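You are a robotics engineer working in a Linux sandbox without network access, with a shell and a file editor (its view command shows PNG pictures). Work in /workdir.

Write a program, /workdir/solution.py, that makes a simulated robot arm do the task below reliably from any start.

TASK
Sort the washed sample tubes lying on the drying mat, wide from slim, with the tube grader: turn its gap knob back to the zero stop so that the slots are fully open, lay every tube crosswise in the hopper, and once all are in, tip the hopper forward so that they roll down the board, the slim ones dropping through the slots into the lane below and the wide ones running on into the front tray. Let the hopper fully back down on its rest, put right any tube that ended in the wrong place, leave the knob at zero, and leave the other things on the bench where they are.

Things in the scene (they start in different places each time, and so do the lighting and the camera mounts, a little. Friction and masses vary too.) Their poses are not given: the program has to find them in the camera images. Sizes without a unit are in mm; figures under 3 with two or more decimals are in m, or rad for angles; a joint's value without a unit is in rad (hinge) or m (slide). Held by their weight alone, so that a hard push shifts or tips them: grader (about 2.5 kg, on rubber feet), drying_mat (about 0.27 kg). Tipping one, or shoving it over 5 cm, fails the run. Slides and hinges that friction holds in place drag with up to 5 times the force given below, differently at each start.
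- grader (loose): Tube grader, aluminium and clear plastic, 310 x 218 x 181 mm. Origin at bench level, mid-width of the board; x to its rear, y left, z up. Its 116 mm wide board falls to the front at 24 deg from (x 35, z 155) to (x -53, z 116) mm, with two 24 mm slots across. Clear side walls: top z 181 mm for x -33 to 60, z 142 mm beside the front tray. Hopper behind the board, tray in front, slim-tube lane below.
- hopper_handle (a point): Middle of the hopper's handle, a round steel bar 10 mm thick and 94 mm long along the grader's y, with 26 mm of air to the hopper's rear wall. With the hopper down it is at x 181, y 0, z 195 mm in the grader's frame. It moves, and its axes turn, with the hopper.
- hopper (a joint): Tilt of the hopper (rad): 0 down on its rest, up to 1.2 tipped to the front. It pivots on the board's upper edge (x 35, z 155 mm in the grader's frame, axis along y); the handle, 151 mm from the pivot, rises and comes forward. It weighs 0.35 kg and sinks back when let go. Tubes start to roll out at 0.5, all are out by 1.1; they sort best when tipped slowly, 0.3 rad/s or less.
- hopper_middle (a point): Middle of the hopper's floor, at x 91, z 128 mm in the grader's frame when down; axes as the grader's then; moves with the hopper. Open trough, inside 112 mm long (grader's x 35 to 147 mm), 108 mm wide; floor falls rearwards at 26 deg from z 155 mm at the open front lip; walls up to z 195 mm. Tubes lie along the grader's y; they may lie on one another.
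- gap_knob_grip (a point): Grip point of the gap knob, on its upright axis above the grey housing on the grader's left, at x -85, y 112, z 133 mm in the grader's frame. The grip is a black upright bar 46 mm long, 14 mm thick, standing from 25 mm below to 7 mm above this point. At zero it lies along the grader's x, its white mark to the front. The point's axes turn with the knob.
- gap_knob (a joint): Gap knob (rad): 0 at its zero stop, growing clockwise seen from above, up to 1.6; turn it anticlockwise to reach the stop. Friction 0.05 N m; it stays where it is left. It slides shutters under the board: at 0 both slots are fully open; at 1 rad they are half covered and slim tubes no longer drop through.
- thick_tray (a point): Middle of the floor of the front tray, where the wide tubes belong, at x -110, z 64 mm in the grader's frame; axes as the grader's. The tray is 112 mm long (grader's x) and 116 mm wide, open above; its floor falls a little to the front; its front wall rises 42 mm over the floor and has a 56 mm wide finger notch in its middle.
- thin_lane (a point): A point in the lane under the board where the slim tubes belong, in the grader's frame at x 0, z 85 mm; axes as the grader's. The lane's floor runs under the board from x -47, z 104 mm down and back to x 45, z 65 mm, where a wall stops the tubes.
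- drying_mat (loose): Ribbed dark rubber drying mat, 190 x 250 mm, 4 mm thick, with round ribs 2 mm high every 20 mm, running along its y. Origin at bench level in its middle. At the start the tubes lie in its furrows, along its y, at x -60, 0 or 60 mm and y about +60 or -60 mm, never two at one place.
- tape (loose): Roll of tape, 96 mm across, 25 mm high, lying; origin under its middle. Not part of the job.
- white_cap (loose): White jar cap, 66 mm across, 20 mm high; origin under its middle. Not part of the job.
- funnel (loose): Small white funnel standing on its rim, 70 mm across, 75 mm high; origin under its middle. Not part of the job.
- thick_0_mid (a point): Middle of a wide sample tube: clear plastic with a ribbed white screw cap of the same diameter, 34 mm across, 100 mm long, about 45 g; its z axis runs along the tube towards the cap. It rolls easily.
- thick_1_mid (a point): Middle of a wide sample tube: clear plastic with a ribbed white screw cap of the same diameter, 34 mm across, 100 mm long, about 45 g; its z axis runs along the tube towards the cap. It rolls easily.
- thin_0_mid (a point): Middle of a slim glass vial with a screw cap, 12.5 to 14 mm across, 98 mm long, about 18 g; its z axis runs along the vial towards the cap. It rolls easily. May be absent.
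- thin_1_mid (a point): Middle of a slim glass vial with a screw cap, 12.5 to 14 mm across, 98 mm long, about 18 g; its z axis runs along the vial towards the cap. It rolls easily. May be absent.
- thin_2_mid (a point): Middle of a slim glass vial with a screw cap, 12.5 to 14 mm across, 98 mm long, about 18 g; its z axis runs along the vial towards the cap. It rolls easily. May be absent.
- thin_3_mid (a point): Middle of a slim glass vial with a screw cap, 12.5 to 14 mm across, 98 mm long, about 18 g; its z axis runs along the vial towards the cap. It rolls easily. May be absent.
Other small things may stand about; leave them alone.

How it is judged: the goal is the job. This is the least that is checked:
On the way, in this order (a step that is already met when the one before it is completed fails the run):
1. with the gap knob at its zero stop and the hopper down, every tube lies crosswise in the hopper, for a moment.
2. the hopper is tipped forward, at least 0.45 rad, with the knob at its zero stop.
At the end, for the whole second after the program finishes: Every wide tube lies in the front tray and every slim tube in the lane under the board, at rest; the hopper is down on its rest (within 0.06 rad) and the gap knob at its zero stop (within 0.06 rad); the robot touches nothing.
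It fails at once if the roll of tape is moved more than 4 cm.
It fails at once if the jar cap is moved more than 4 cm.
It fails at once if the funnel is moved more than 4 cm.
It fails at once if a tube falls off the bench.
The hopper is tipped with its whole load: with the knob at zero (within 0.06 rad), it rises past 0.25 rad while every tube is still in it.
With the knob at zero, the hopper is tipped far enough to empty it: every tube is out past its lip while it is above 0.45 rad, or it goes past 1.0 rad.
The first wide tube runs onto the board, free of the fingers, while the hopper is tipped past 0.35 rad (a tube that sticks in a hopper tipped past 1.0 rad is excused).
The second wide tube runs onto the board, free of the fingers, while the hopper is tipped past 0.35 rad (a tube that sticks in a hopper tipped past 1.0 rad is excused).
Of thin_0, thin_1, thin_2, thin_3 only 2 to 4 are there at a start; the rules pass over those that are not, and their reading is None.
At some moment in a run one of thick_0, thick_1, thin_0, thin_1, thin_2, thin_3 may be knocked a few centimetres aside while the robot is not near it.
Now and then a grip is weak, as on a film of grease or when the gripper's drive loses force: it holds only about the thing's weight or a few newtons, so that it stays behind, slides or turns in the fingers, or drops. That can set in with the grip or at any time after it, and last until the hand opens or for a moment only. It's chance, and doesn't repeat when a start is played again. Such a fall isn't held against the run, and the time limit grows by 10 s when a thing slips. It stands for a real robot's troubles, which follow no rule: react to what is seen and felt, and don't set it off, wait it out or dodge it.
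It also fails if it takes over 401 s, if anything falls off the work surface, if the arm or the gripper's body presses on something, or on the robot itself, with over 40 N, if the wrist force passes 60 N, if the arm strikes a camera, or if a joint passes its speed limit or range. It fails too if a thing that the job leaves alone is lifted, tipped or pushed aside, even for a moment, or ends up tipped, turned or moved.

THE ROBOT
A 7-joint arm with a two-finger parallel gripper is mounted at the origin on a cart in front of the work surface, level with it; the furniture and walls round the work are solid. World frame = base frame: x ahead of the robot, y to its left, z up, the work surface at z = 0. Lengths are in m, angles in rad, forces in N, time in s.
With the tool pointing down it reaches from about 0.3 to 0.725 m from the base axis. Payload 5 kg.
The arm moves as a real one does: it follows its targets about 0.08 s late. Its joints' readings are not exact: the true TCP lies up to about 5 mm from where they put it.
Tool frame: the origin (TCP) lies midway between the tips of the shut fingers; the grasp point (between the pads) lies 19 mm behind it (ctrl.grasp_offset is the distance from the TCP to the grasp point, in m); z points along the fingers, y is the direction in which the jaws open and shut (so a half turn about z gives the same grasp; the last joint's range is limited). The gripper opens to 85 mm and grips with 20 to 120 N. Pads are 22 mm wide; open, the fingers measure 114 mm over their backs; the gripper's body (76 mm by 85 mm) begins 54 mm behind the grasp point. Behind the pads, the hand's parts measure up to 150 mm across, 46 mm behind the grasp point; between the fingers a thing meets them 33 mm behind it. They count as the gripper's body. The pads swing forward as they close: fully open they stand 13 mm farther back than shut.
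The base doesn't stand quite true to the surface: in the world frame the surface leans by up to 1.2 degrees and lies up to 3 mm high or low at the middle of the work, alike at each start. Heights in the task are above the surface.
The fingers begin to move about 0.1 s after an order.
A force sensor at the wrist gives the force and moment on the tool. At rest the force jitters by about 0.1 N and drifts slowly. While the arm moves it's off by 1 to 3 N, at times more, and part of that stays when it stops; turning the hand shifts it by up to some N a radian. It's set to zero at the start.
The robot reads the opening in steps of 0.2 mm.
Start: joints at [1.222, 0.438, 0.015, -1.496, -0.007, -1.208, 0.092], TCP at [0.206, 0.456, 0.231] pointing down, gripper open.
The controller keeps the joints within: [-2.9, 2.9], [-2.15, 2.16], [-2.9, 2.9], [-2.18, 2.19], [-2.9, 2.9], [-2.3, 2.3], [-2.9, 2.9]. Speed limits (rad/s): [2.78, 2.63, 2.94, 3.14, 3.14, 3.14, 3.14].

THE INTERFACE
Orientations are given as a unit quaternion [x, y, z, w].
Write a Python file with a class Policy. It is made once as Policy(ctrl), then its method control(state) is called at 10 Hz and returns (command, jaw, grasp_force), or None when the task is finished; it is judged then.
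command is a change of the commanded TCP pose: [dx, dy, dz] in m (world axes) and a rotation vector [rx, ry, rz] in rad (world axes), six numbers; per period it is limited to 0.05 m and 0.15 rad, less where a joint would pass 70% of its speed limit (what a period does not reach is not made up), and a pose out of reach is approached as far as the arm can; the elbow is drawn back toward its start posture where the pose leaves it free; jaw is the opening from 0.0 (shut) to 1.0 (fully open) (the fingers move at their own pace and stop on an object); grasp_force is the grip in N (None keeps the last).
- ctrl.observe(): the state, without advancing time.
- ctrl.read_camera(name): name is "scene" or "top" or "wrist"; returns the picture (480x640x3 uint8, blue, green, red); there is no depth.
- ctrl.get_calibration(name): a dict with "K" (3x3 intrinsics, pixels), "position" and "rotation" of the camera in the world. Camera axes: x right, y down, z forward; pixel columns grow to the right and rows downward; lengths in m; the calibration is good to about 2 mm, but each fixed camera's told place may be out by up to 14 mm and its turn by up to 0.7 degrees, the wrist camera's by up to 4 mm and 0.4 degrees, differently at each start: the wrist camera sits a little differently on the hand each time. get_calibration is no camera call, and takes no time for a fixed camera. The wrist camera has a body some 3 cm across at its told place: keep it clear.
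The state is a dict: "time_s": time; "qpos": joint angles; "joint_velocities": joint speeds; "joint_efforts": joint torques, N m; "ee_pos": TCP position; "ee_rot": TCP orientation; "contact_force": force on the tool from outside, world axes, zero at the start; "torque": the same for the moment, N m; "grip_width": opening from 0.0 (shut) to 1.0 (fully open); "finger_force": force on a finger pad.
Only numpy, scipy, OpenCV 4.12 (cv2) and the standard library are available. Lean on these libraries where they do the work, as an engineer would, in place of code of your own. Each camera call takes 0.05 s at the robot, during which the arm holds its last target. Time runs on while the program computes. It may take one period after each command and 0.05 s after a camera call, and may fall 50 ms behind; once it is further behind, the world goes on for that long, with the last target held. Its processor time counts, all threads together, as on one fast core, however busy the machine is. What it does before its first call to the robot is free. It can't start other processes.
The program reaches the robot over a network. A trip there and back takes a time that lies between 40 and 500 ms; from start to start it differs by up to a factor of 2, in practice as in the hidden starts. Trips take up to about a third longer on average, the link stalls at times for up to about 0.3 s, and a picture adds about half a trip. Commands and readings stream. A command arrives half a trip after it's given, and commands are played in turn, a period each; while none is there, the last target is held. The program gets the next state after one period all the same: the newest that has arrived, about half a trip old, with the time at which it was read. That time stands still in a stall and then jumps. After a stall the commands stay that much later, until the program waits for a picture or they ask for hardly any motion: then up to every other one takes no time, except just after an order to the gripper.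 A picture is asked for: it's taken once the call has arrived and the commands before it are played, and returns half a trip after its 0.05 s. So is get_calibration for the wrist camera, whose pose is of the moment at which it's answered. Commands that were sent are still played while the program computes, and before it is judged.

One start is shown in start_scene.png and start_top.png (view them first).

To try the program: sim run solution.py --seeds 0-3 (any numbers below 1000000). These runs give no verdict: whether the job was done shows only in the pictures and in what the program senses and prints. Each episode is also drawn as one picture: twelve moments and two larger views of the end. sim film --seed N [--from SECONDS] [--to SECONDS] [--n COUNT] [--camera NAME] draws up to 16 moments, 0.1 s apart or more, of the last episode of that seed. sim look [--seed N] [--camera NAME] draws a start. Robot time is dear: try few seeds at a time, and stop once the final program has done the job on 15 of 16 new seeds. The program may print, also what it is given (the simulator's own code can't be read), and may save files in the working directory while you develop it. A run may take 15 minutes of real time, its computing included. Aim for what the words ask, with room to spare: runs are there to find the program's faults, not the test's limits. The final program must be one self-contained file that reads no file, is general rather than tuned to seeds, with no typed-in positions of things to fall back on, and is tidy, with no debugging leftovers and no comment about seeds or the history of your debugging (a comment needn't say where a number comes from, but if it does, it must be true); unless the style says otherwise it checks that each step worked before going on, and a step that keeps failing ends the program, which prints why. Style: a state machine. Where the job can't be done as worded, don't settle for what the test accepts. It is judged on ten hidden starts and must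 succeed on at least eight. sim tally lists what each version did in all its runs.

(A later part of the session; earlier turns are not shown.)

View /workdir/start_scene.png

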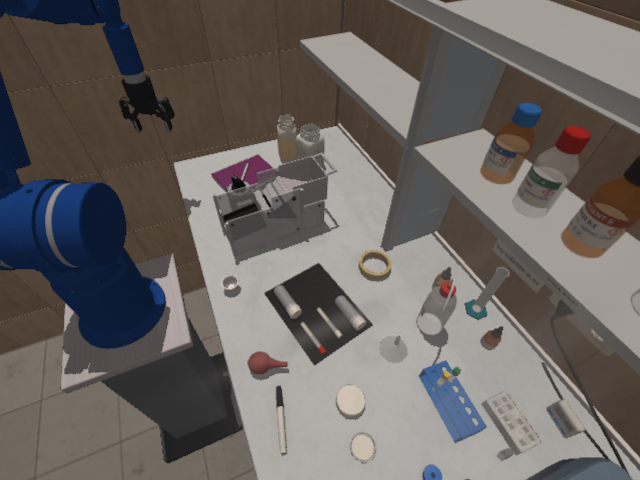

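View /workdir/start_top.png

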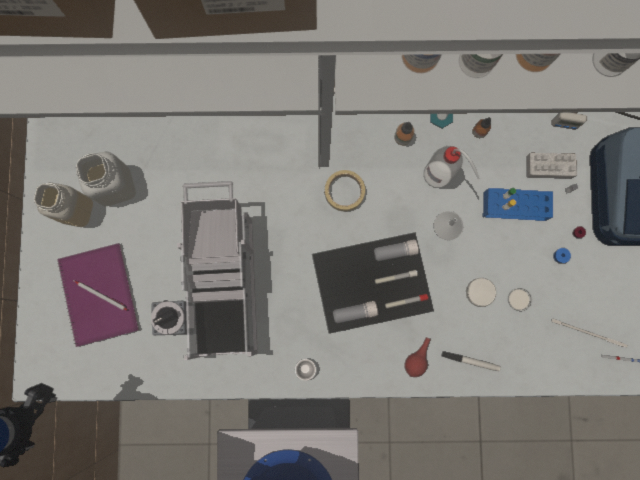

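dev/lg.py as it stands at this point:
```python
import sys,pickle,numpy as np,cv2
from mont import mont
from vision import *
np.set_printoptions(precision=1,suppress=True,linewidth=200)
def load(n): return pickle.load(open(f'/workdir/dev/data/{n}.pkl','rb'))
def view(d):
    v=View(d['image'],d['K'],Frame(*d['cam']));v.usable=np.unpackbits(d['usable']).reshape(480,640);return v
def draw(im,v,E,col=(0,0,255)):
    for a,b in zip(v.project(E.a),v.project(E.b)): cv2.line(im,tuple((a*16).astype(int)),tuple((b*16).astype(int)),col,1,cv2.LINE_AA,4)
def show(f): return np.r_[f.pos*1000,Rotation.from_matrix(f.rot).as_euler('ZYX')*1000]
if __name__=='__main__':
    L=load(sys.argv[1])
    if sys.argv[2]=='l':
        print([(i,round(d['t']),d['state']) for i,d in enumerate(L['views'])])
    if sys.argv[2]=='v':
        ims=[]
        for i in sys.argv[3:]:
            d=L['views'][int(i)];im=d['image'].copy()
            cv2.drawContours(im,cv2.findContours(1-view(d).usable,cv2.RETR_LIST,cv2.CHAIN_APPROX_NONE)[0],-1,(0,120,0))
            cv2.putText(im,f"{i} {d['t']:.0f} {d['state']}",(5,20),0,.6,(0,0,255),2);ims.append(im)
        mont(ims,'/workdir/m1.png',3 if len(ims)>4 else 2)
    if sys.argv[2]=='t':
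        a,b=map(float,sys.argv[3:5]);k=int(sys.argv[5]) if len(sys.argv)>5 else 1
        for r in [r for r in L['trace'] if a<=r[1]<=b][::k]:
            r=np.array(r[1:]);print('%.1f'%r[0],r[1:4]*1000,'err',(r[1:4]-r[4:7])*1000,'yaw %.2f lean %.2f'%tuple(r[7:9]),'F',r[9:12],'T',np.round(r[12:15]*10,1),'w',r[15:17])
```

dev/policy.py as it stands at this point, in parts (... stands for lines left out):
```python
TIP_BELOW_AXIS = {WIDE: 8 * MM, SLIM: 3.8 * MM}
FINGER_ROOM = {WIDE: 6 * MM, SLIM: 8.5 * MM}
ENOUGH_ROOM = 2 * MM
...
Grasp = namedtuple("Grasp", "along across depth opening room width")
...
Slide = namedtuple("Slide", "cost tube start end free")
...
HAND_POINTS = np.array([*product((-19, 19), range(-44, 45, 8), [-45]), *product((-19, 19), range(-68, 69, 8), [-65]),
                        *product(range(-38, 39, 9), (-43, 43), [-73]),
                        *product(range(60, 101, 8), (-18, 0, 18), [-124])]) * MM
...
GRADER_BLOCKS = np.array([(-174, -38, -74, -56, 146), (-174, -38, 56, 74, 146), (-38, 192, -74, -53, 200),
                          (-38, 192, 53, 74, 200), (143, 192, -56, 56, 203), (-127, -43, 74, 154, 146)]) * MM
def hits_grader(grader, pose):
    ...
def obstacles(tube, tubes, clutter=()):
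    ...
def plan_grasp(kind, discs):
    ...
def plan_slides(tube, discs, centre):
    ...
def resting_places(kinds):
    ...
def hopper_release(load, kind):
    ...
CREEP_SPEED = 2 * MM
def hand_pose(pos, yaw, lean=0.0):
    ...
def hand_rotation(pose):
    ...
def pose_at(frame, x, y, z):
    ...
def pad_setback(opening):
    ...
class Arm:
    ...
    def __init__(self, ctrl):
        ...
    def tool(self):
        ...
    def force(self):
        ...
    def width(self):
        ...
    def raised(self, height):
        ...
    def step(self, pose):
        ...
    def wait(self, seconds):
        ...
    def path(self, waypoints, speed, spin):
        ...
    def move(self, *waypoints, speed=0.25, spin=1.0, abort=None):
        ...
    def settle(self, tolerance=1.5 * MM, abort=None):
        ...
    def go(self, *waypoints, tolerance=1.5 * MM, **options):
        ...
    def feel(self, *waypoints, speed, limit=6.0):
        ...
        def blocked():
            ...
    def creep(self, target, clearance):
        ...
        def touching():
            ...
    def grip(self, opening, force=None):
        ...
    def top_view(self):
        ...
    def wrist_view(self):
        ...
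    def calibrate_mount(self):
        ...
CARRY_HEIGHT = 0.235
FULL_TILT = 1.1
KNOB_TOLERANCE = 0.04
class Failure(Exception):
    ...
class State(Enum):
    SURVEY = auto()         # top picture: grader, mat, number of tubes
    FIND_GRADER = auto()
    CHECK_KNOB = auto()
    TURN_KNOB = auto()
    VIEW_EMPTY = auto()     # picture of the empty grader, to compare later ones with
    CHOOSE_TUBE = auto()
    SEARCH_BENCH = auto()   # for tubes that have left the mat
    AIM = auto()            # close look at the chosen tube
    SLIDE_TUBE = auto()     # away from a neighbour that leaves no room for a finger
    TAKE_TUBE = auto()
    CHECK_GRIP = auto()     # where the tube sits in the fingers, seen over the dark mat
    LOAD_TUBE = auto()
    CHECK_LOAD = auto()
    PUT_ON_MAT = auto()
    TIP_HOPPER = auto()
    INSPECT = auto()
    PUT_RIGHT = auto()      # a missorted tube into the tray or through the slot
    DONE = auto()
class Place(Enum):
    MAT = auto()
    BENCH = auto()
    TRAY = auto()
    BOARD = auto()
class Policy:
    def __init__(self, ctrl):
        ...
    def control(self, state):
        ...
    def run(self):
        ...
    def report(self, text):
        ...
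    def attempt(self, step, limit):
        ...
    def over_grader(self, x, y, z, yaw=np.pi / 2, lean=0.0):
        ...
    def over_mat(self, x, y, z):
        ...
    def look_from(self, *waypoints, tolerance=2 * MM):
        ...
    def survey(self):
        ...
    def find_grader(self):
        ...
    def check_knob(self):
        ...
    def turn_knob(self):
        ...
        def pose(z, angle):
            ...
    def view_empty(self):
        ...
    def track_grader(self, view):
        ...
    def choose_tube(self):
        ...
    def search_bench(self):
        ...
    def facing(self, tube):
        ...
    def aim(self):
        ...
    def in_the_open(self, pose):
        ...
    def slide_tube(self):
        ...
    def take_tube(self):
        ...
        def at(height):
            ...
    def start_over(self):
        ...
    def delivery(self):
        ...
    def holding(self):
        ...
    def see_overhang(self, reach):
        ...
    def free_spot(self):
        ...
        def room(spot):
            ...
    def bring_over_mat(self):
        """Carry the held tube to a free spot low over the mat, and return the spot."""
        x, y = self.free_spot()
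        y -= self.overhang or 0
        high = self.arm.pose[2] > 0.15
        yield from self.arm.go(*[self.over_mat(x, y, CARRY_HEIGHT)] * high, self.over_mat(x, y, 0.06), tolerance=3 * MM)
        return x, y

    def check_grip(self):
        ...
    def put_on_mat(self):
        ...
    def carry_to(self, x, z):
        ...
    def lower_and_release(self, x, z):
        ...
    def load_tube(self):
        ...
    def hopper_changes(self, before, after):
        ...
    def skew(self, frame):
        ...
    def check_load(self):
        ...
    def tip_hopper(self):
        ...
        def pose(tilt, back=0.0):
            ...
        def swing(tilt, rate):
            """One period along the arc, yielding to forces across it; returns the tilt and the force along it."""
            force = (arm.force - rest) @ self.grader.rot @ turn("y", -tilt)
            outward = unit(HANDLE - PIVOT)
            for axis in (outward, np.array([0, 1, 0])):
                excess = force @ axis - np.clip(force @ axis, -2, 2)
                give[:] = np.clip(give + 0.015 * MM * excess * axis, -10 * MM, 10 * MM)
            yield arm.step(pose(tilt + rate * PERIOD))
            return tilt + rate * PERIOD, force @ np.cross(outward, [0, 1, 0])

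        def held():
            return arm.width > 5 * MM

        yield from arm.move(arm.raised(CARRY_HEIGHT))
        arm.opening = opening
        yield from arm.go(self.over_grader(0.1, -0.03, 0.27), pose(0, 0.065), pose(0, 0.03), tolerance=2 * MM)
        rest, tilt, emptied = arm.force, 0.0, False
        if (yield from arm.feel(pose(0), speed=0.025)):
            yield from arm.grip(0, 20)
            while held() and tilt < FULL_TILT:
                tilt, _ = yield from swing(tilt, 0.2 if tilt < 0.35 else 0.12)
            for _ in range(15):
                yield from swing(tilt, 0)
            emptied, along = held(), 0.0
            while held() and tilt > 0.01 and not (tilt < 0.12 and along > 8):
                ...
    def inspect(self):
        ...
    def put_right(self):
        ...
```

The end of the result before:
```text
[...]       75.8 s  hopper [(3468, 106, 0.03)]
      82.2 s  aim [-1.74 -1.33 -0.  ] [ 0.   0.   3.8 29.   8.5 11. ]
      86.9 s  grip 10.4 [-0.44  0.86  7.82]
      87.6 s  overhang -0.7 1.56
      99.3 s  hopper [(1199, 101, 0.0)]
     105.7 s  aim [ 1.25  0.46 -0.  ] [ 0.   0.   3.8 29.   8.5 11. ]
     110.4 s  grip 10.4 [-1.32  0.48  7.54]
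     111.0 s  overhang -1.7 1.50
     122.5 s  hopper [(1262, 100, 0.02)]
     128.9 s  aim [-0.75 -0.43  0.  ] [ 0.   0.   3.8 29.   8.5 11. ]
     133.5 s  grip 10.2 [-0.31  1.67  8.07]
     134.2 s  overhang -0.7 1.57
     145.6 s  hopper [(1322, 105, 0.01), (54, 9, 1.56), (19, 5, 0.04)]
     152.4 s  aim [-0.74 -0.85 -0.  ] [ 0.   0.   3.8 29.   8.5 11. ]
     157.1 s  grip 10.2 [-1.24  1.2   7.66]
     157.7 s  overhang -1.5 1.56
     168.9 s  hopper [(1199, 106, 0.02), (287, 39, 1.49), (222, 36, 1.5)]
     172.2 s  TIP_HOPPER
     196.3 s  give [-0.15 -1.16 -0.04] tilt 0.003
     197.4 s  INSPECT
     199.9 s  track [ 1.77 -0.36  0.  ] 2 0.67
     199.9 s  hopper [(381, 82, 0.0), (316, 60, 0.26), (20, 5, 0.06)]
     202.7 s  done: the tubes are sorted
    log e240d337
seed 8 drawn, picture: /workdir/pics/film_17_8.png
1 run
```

```bash
cd /workdir/dev; python3 lg.py e240d337 v -6 -5 -4 -2 -1; python3 lg.py e240d337 t 176 198 5;  python3 lg.py e240d337 t 14 21 3; cd ..; sim film --seed 8 --from 181.5 --to 186 --n 16 --camera wrist
```

View /workdir/m1.png

```text
176.1 [651.  204.  226.8] err [-2.5  5.6  7. ] yaw 1.66 lean 0.20 F [-0.6 -0.3  0.1] T [0.  1.2 0.1] w [24.  0.]
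176.6 [654.2 197.8 221.6] err [ 0.6 -0.6  2.4] yaw 1.66 lean 0.20 F [ 0.5 -0.5  0.2] T [-0.1  1.3  0.1] w [24.  0.]
177.0 [652.9 198.2 219.3] err [-2.9 -0.5 10.8] yaw 1.66 lean 0.20 F [ 0.6 -0.1 -0.4] T [-0.2  1.4  0.1] w [24.  0.]
177.5 [657.2 199.4 211.6] err [-1.   0.4 14.4] yaw 1.66 lean 0.20 F [ 1.2 -0.2  0.2] T [-0.1  1.3  0. ] w [24.  0.]
178.1 [658.6 199.4 197.2] err [-1.1  0.1  6.8] yaw 1.66 lean 0.20 F [ 0.4 -0.5 -0.8] T [-0.1  1.3  0. ] w [24.  0.]
178.6 [659.6 199.5 190.6] err [-0.   0.2  0.1] yaw 1.66 lean 0.20 F [ 0.9 -0.  -0.5] T [-0.1  1.3  0. ] w [24.  0.]
179.1 [659.2 199.4 190.6] err [-0.4  0.1  0.2] yaw 1.66 lean 0.20 F [ 0.7 -0.4 -0.3] T [-0.2  1.3  0.1] w [24.  0.]
179.6 [658.9 199.5 190.4] err [-0.8  0.2 -0.1] yaw 1.66 lean 0.20 F [0.2 1.6 8.8] T [ 3.7 -0.9  0.8] w [ 8.9 23.5]
180.1 [659.  199.7 190.4] err [  3.4   0.9 -14.6] yaw 1.66 lean 0.25 F [-7.7 -2.4  4.3] T [-3.1 14.7 -0.3] w [ 8.9 23.3]
180.6 [654.8 199.1 204.2] err [  4.9   1.1 -14.8] yaw 1.66 lean 0.30 F [-2.3 -0.7 -6.5] T [1.4 7.4 0.3] w [ 8.9 22.3]
181.1 [648.8 198.4 219. ] err [  6.1   1.2 -13.1] yaw 1.66 lean 0.35 F [-4.1  0.7 -7.4] T [ 1.6 13.   1. ] w [ 8.9 22.2]
181.6 [641.8 197.6 232.1] err [  6.2   1.3 -10.2] yaw 1.66 lean 0.39 F [-4.3 -0.6 -7.8] T [-0.4 14.1  0.4] w [ 8.9 22. ]
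182.1 [634.7 197.1 243. ] err [ 4.9  1.3 -6.1] yaw 1.66 lean 0.42 F [-4.  -2.4 -8.6] T [-3.7 14.3 -0.7] w [ 8.9 21.9]
182.6 [629.4 196.4 249.8] err [ 5.8  1.3 -5.7] yaw 1.66 lean 0.45 F [-4.4 -0.8 -9.5] T [-0.1 16.4  0.7] w [ 8.9 21.8]
183.1 [623.7 195.7 256.5] err [ 6.5  1.2 -4.9] yaw 1.66 lean 0.48 F [-4.1  2.3 -9.2] T [ 2.7 14.5  2.1] w [ 8.9 21.8]
183.6 [617.5 194.9 262.7] err [ 7.   1.1 -4.3] yaw 1.66 lean 0.51 F [-0.6  2.2 -5.7] T [4.7 7.7 3.1] w [ 8.9 21.8]
184.1 [610.8 194.2 268.7] err [ 7.2  1.  -3.8] yaw 1.66 lean 0.54 F [3.8 2.5 0.2] T [ 4.9 -4.1  2.8] w [ 8.9 22. ]
184.6 [604.2 193.4 274. ] err [ 7.6  1.  -3.7] yaw 1.66 lean 0.57 F [4.5 3.  1.2] T [ 4.4 -6.5  2.4] w [ 8.9 22. ]
185.1 [597.3 192.7 278.9] err [ 8.   1.  -3.6] yaw 1.66 lean 0.60 F [5.1 1.9 1.9] T [ 3.8 -6.6  2.2] w [ 8.9 22. ]
185.6 [589.4 191.9 283.9] err [ 7.7  0.9 -3. ] yaw 1.66 lean 0.63 F [4.7 1.7 2.5] T [ 3.1 -7.6  1.6] w [ 8.9 22. ]
186.1 [581.9 191.  288. ] err [ 7.9  0.9 -2.8] yaw 1.66 lean 0.66 F [5.1 0.2 4.2] T [ 1.9 -9.2  0.8] w [ 8.9 22. ]
186.6 [574.6 190.3 291.4] err [ 8.6  0.9 -2.9] yaw 1.66 lean 0.69 F [5.9 0.5 4.8] T [ 1.1 -9.8  0. ] w [ 8.9 22. ]
187.1 [564.9 189.3 295.5] err [ 7.1  0.7 -1.8] yaw 1.66 lean 0.72 F [ 0.4  0.3 -8.3] T [-0.  12.1  0.8] w [ 8.9 21.3]
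187.6 [558.3 188.6 297.7] err [ 9.1  0.8 -1. ] yaw 1.66 lean 0.75 F [ -0.7  -1.  -12.8] T [-2.3 19.3 -0.8] w [ 8.9 21.1]
188.1 [549.7 187.7 299.9] err [ 0.6 -0.   1.8] yaw 1.66 lean 0.75 F [ 1.1 -0.9 -7.1] T [-0.8 10.3 -1.1] w [ 8.9 21.3]
188.6 [549.9 187.7 299.5] err [0.7 0.1 0.7] yaw 1.66 lean 0.75 F [ 5.5 -0.9 16.4] T [  0.9 -25.4  -1.9] w [ 8.9 22.7]
189.1 [549.9 187.9 299.6] err [ 0.5  0.3 -0.1] yaw 1.66 lean 0.75 F [ 4.4 -3.5  7.1] T [ -3.6 -11.4  -4.6] w [ 8.9 22. ]
189.5 [549.8 187.9 299.7] err [-17.1  -1.1   5.1] yaw 1.66 lean 0.69 F [ 2.9 -3.5 -0. ] T [-4.5 -0.5 -4.8] w [ 8.9 21.6]
190.1 [568.2 189.6 294.1] err [-15.5  -1.2   6.6] yaw 1.66 lean 0.63 F [3.1 3.1 5.8] T [ 5.5 -5.5  2.9] w [ 8.9 22.2]
190.5 [582.3 191.  287.9] err [-17.2  -1.4   9.8] yaw 1.66 lean 0.56 F [-0.9  3.7 -1.7] T [6.  9.3 4.7] w [ 8.9 21.7]
191.1 [598.6 192.2 278.9] err [-15.   -1.9  12.6] yaw 1.66 lean 0.50 F [-3.8  3.5 -8.7] T [ 4.6 20.5  3.8] w [ 8.9 21.3]
191.6 [613.9 193.9 267. ] err [-12.2  -1.6  14.3] yaw 1.66 lean 0.44 F [-4.2  2.3 -5.5] T [ 2.9 14.9  1.9] w [ 8.9 21.3]
192.1 [627.5 195.5 253.2] err [-9.6 -1.2 15.3] yaw 1.66 lean 0.38 F [ 1.5 -0.6 -0.2] T [-1.3  3.1 -0.7] w [ 8.9 21.3]
192.6 [638.4 196.7 238.6] err [-8.  -1.  16.6] yaw 1.66 lean 0.31 F [ 5.7 -3.   2.5] T [-4.4 -7.  -2.1] w [ 8.9 21.6]
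193.1 [646.8 197.8 224.2] err [-4.4 -0.4 12.1] yaw 1.66 lean 0.28 F [ 6.8 -5.8  3.4] T [-10.6 -11.9  -3.9] w [ 8.9 21.8]
193.5 [651.7 198.9 213.2] err [-2.1  0.8  6.5] yaw 1.66 lean 0.26 F [ 8.5 -5.3  2.1] T [ -9.8 -13.5  -2.8] w [ 8.9 21.8]
194.1 [654.2 199.1 206.8] err [-1.9  1.1  5.6] yaw 1.66 lean 0.24 F [ 7.7 -5.6  1.7] T [ -9.4 -10.1  -2.5] w [ 8.9 21.8]
194.6 [656.1 199.3 201.3] err [-2.   1.2  5.8] yaw 1.66 lean 0.22 F [ 6.2 -4.9  0.5] T [-8.  -8.1 -1.9] w [ 8.9 21.8]
195.1 [657.9 199.5 195.3] err [-1.6  1.4  4.5] yaw 1.66 lean 0.20 F [ 4.9 -4.   0.4] T [-7.4 -6.3 -1.5] w [ 8.9 21.8]
195.6 [659.2 199.8 191.8] err [-0.3  1.7  1. ] yaw 1.66 lean 0.20 F [-9.  -3.7 22.9] T [-6.1  9.9 -0.9] w [ 8.9 24.2]
196.1 [659.6 200.4 191.4] err [0.1 2.3 0.6] yaw 1.66 lean 0.20 F [-0.1 -0.3 -0.5] T [-0.1  1.3 -0. ] w [24.  0.]
196.6 [658.3 198.  189.4] err [  1.8   0.4 -15.6] yaw 1.66 lean 0.20 F [ 0.6 -0.4 -0.8] T [-0.   1.2  0.2] w [24.  0.]
197.1 [656.1 197.8 198.7] err [  7.    1.3 -41.6] yaw 1.66 lean 0.20 F [ 0.5 -1.7 -0.5] T [-0.1  1.5  0.1] w [24.  0.]
197.6 [649.6 197.  238. ] err [  8.    2.6 -17.3] yaw 1.66 lean 0.19 F [-0.1 -1.  -1.3] T [0.2 1.5 0.1] w [24.  0.]
14.1 [381.6 286.3 157.5] err [ 0.8  0.9 26.1] yaw -0.82 lean 0.00 F [-0.8  1.9 -0.2] T [ 0.1  0.1 -0.1] w [38.1  0. ]
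14.4 [381.  285.7 143.3] err [ 0.2  0.3 15.7] yaw -0.82 lean 0.00 F [ 0.8  1.8 -0.1] T [-0.1  0.1 -0.2] w [38.1  0. ]
14.7 [380.9 285.7 131.9] err [0.1 0.2 4.3] yaw -0.82 lean 0.00 F [0.1 1.2 0. ] T [-0.1 -0.1 -0.1] w [38.1  0. ]
15.0 [380.8 285.5 127.1] err [-0.   0.  -0.4] yaw -0.82 lean 0.00 F [0.  1.  0.1] T [ 0.1 -0.1 -0.1] w [38.1  0. ]
15.3 [380.3 285.  125.7] err [-0.5 -0.4 -1.8] yaw -0.82 lean 0.00 F [0.3 1.4 0.3] T [ 0.  -0.1 -0. ] w [38.1  0. ]
15.6 [380.8 285.6 127.6] err [0.1 0.2 0.1] yaw -0.82 lean 0.00 F [-0.2  1.6 -0.1] T [ 0.1  0.1 -0.2] w [38.1  0. ]
15.9 [381.3 286.1 128.1] err [0.5 0.6 0.5] yaw -0.82 lean 0.00 F [-0.7  2.   6.5] T [ 2.5  1.  -0.5] w [13.1 30.7]
16.2 [381.2 286.  128.2] err [0.4 0.6 0.6] yaw -0.81 lean 0.00 F [ 2.6  3.3 -0.1] T [ 4.5 -5.3 -0.5] w [13.1 29.9]
16.5 [381.2 286.  128.2] err [0.4 0.5 0.6] yaw -0.65 lean 0.00 F [ 5.1  5.1 -2.2] T [  7.8 -10.3  -0.4] w [13.1 29.8]
16.8 [381.2 285.9 128.1] err [0.5 0.5 0.6] yaw -0.47 lean 0.00 F [2.  6.4 2.7] T [10.2 -5.1 -0.5] w [13.1 30.2]
17.1 [381.2 285.9 128.2] err [0.4 0.4 0.6] yaw -0.29 lean 0.00 F [4.6 4.2 1.2] T [ 4.9 -8.9 -0.7] w [13.1 29.9]
17.4 [381.2 285.7 128.2] err [0.4 0.3 0.7] yaw -0.11 lean 0.00 F [3.7 3.5 1.1] T [ 4.1 -8.2 -0.7] w [13.1 29.9]
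17.6 [381.2 285.6 128.2] err [0.4 0.2 0.7] yaw 0.01 lean 0.00 F [2.4 2.3 1.1] T [ 3.  -8.2 -0.7] w [13.1 29.9]
18.0 [381.2 285.4 128.3] err [ 0.4 -0.   0.7] yaw 0.04 lean 0.00 F [3.3 1.7 1.7] T [ 1.3 -8.9 -0.8] w [13.1 29.8]
18.2 [381.2 285.4 128.3] err [ 0.4 -0.1  0.7] yaw 0.10 lean 0.00 F [ 5.4 -0.4 -0.7] T [ -2.8 -12.4  -0.7] w [13.1 29.5]
18.6 [381.2 285.4 128.3] err [ 0.4 -0.1  0.7] yaw 0.12 lean 0.00 F [ 5.5 -1.  -0.2] T [ -4.2 -12.9  -0.8] w [13.1 29.4]
18.9 [381.2 285.4 128.3] err [ 0.4 -0.1  0.7] yaw 0.12 lean 0.00 F [ 5.4 -1.6 -0.5] T [ -6.3 -13.7  -4.2] w [13.1 30. ]
19.2 [380.2 284.7 128.4] err [-0.6 -0.8  0.8] yaw 0.12 lean 0.00 F [  1.9   1.4 -11.8] T [ 0.1 -7.3 -4.7] w [13.1 29.4]
19.5 [380.6 285.7 129. ] err [-0.2  0.2  1.4] yaw 0.12 lean 0.00 F [ -1.6  -0.1 -13.4] T [-2.9  0.2 -5. ] w [13.1 29.4]
19.8 [381.7 286.4 128.7] err [0.9 0.9 1.2] yaw 0.12 lean 0.00 F [-0.4  1.1  0.3] T [-0.   0.1 -0.2] w [25.1  0. ]
20.1 [381.5 286.3 128.2] err [0.7 0.8 0.6] yaw 0.12 lean 0.00 F [-0.5  1.  -0.2] T [ 0.1  0.1 -0.1] w [38.1  0. ]
20.4 [381.6 286.4 128.1] err [  0.9   1.1 -16.6] yaw 0.11 lean 0.00 F [-0.4  0.7  0. ] T [ 0.1  0.  -0.2] w [38.1  0. ]
20.5 [381.6 286.4 128.1] err [  1.1   1.5 -42.3] yaw 0.10 lean 0.00 F [-0.6  0.6 -0.2] T [ 0.   0.  -0.2] w [38.1  0. ]
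20.9 [379.5 284.4 139.6] err [ -0.9  -0.3 -48. ] yaw 0.09 lean 0.00 F [ 0.2  0.7 -0.7] T [ 0.  -0.1 -0.3] w [38.1  0. ]
picture: /workdir/pics/part_6_8.png
```

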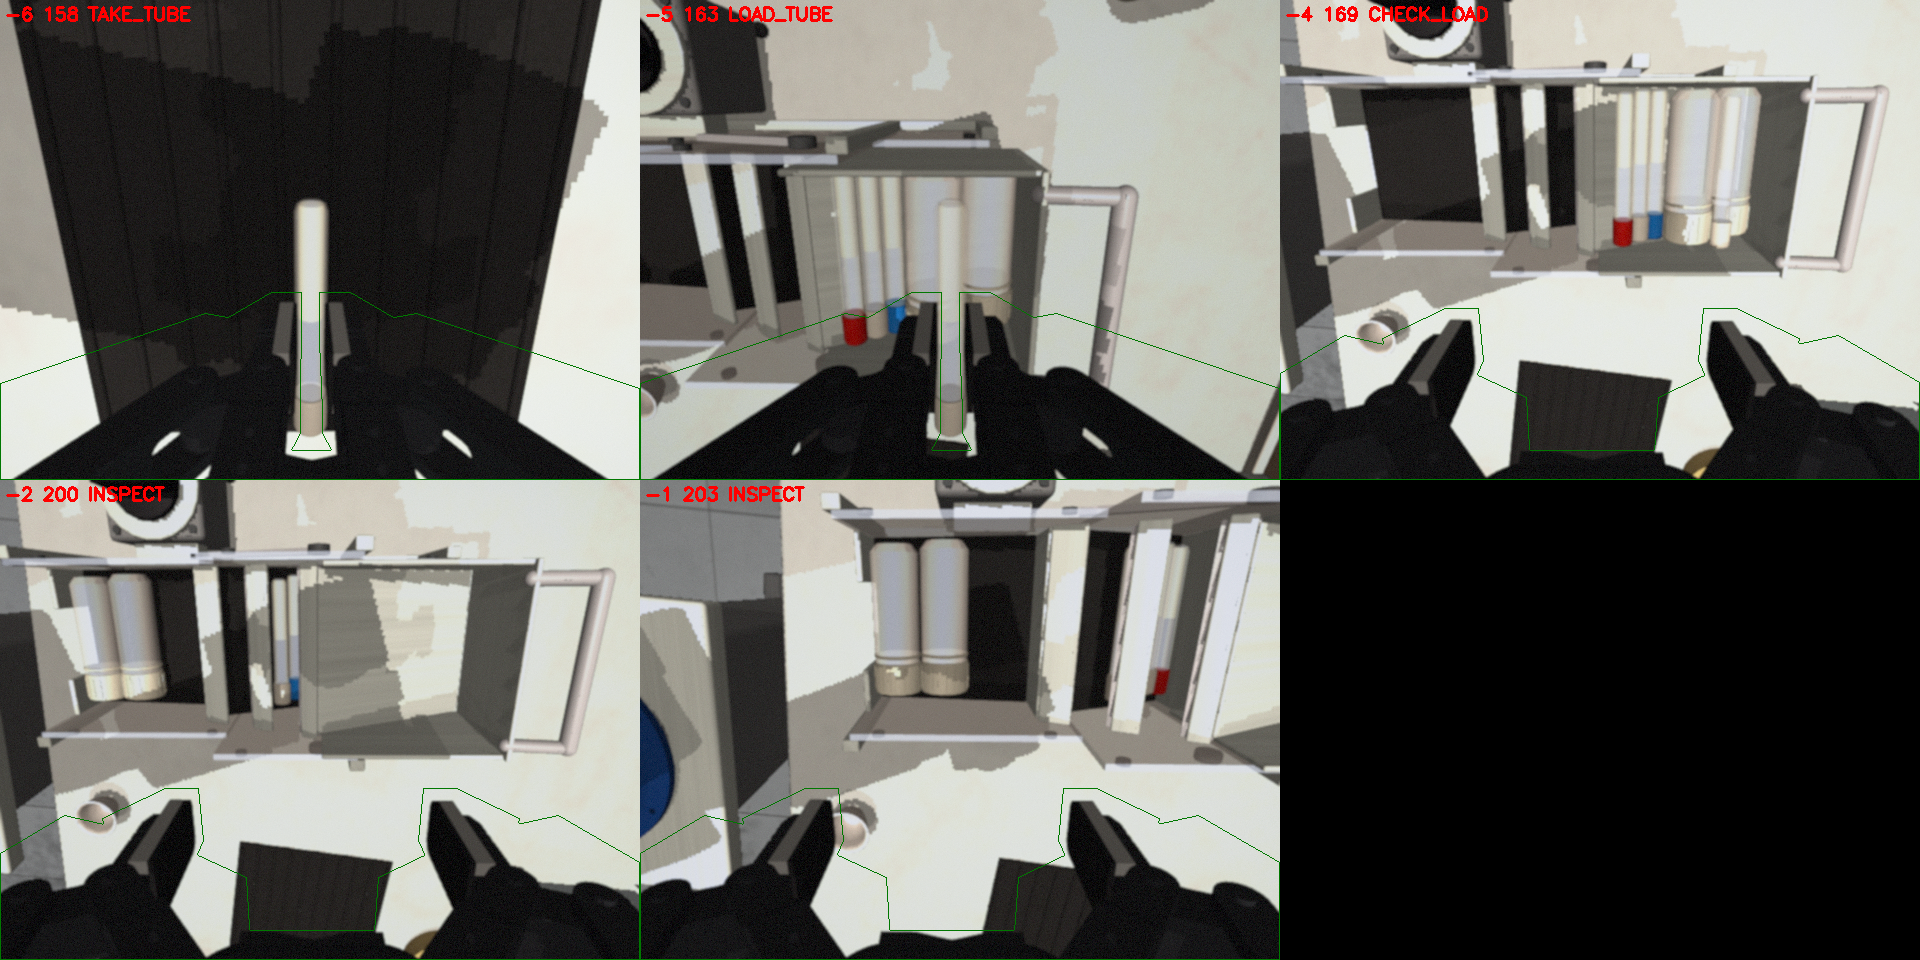

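```bash
cd /workdir/dev; cp data/e240d337.pkl data/a8.pkl; python3 - <<'E'
s=open('policy.py').read()
s=s.replace('''        high = self.arm.pose[2] > 0.15
        yield from self.arm.go(*[self.over_mat(x, y, CARRY_HEIGHT)] * high, self.over_mat(x, y, 0.06), tolerance=3 * MM)
''','''        heights = (CARRY_HEIGHT, 0.06) if self.arm.pose[2] > 0.15 else (0.06,)
        yield from self.arm.go(*(self.over_mat(x, y, z) for z in heights), tolerance=3 * MM)
''')
s=s.replace("give + 0.015 * MM","give + 0.01 * MM").replace("while held() and tilt > 0.01 and","while held() and tilt > 0.025 and")
open('policy.py','w').write(s)
E
cat vision.py policy.py tail.py > run.py;cat run.py noknob.py > run2.py; cd ..; sim run dev/run2.py --seeds 1 | grep -v "mat \["; cd dev; cp data/06bcd82b.pkl data/nk1.pkl; python3 lg.py nk1 v -2 -1
```

View /workdir/m1.png

```text
seed 1: ran (159.3 s, 4.02 s of it while the program computed)
  peaks (forces smoothed over 0.04 s; joint_speed as a share of its limit): {'wrist_N': 19.86, 'joint_speed': 0.38}
  printed:
       0.2 s  2 wide and 2 slim tubes
       7.9 s  track [ 0.35 -0.22  0.  ] -3 0.61
    log 06bcd82b
      14.5 s  aim [-0.74 -1.91  0.  ] [ 0.  0.  8. 45.  6. 32.]
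      19.9 s  grip 32.4 [-0.81  1.72 17.62]
      20.4 s  overhang -1.7 0.66
      31.3 s  hopper [(3604, 99, 0.0)]
      37.4 s  aim [0.   1.34 0.  ] [ 0.  0.  8. 45.  6. 32.]
      42.5 s  grip 32.4 [-6.05  2.75 19.4 ]
      43.1 s  overhang -0.2 0.70
      55.1 s  hopper [(3627, 105, 0.02)]
      61.6 s  aim [ 0.97 -2.16 -0.  ] [ 0.   0.   3.8 29.   8.5 11. ]
      66.2 s  grip 10.4 [-1.39  1.81  8.05]
      66.7 s  overhang -1.7 1.22
      78.6 s  hopper [(1328, 98, 0.02), (15, 4, 1.57)]
      85.0 s  aim [-1.24 -0.54  0.  ] [ 0.   0.   3.8 29.   8.5 11. ]
      89.8 s  grip 10.2 [-0.88  1.14  9.4 ]
      90.4 s  overhang -10.0 0.00
      91.1 s  CHECK_GRIP
      93.3 s  overhang -0.2 1.23
     104.1 s  hopper [(1264, 103, 0.01)]
     107.4 s  TIP_HOPPER
     131.4 s  give [-0.38  0.08 -0.1 ] tilt 0.019
     136.3 s  knob at 1.15 rad
     136.3 s  TURN_KNOB
     149.3 s  knob at -0.00 rad
     154.1 s  track [2.17 1.85 0.  ] 4 0.58
     154.1 s  INSPECT
     155.5 s  track [0.04 0.   0.  ] -0 0.56
     155.5 s  hopper []
     157.8 s  done: the tubes are sorted
    log 06bcd82b
seed 1 drawn, picture: /workdir/pics/film_18_1.png
1 run
```

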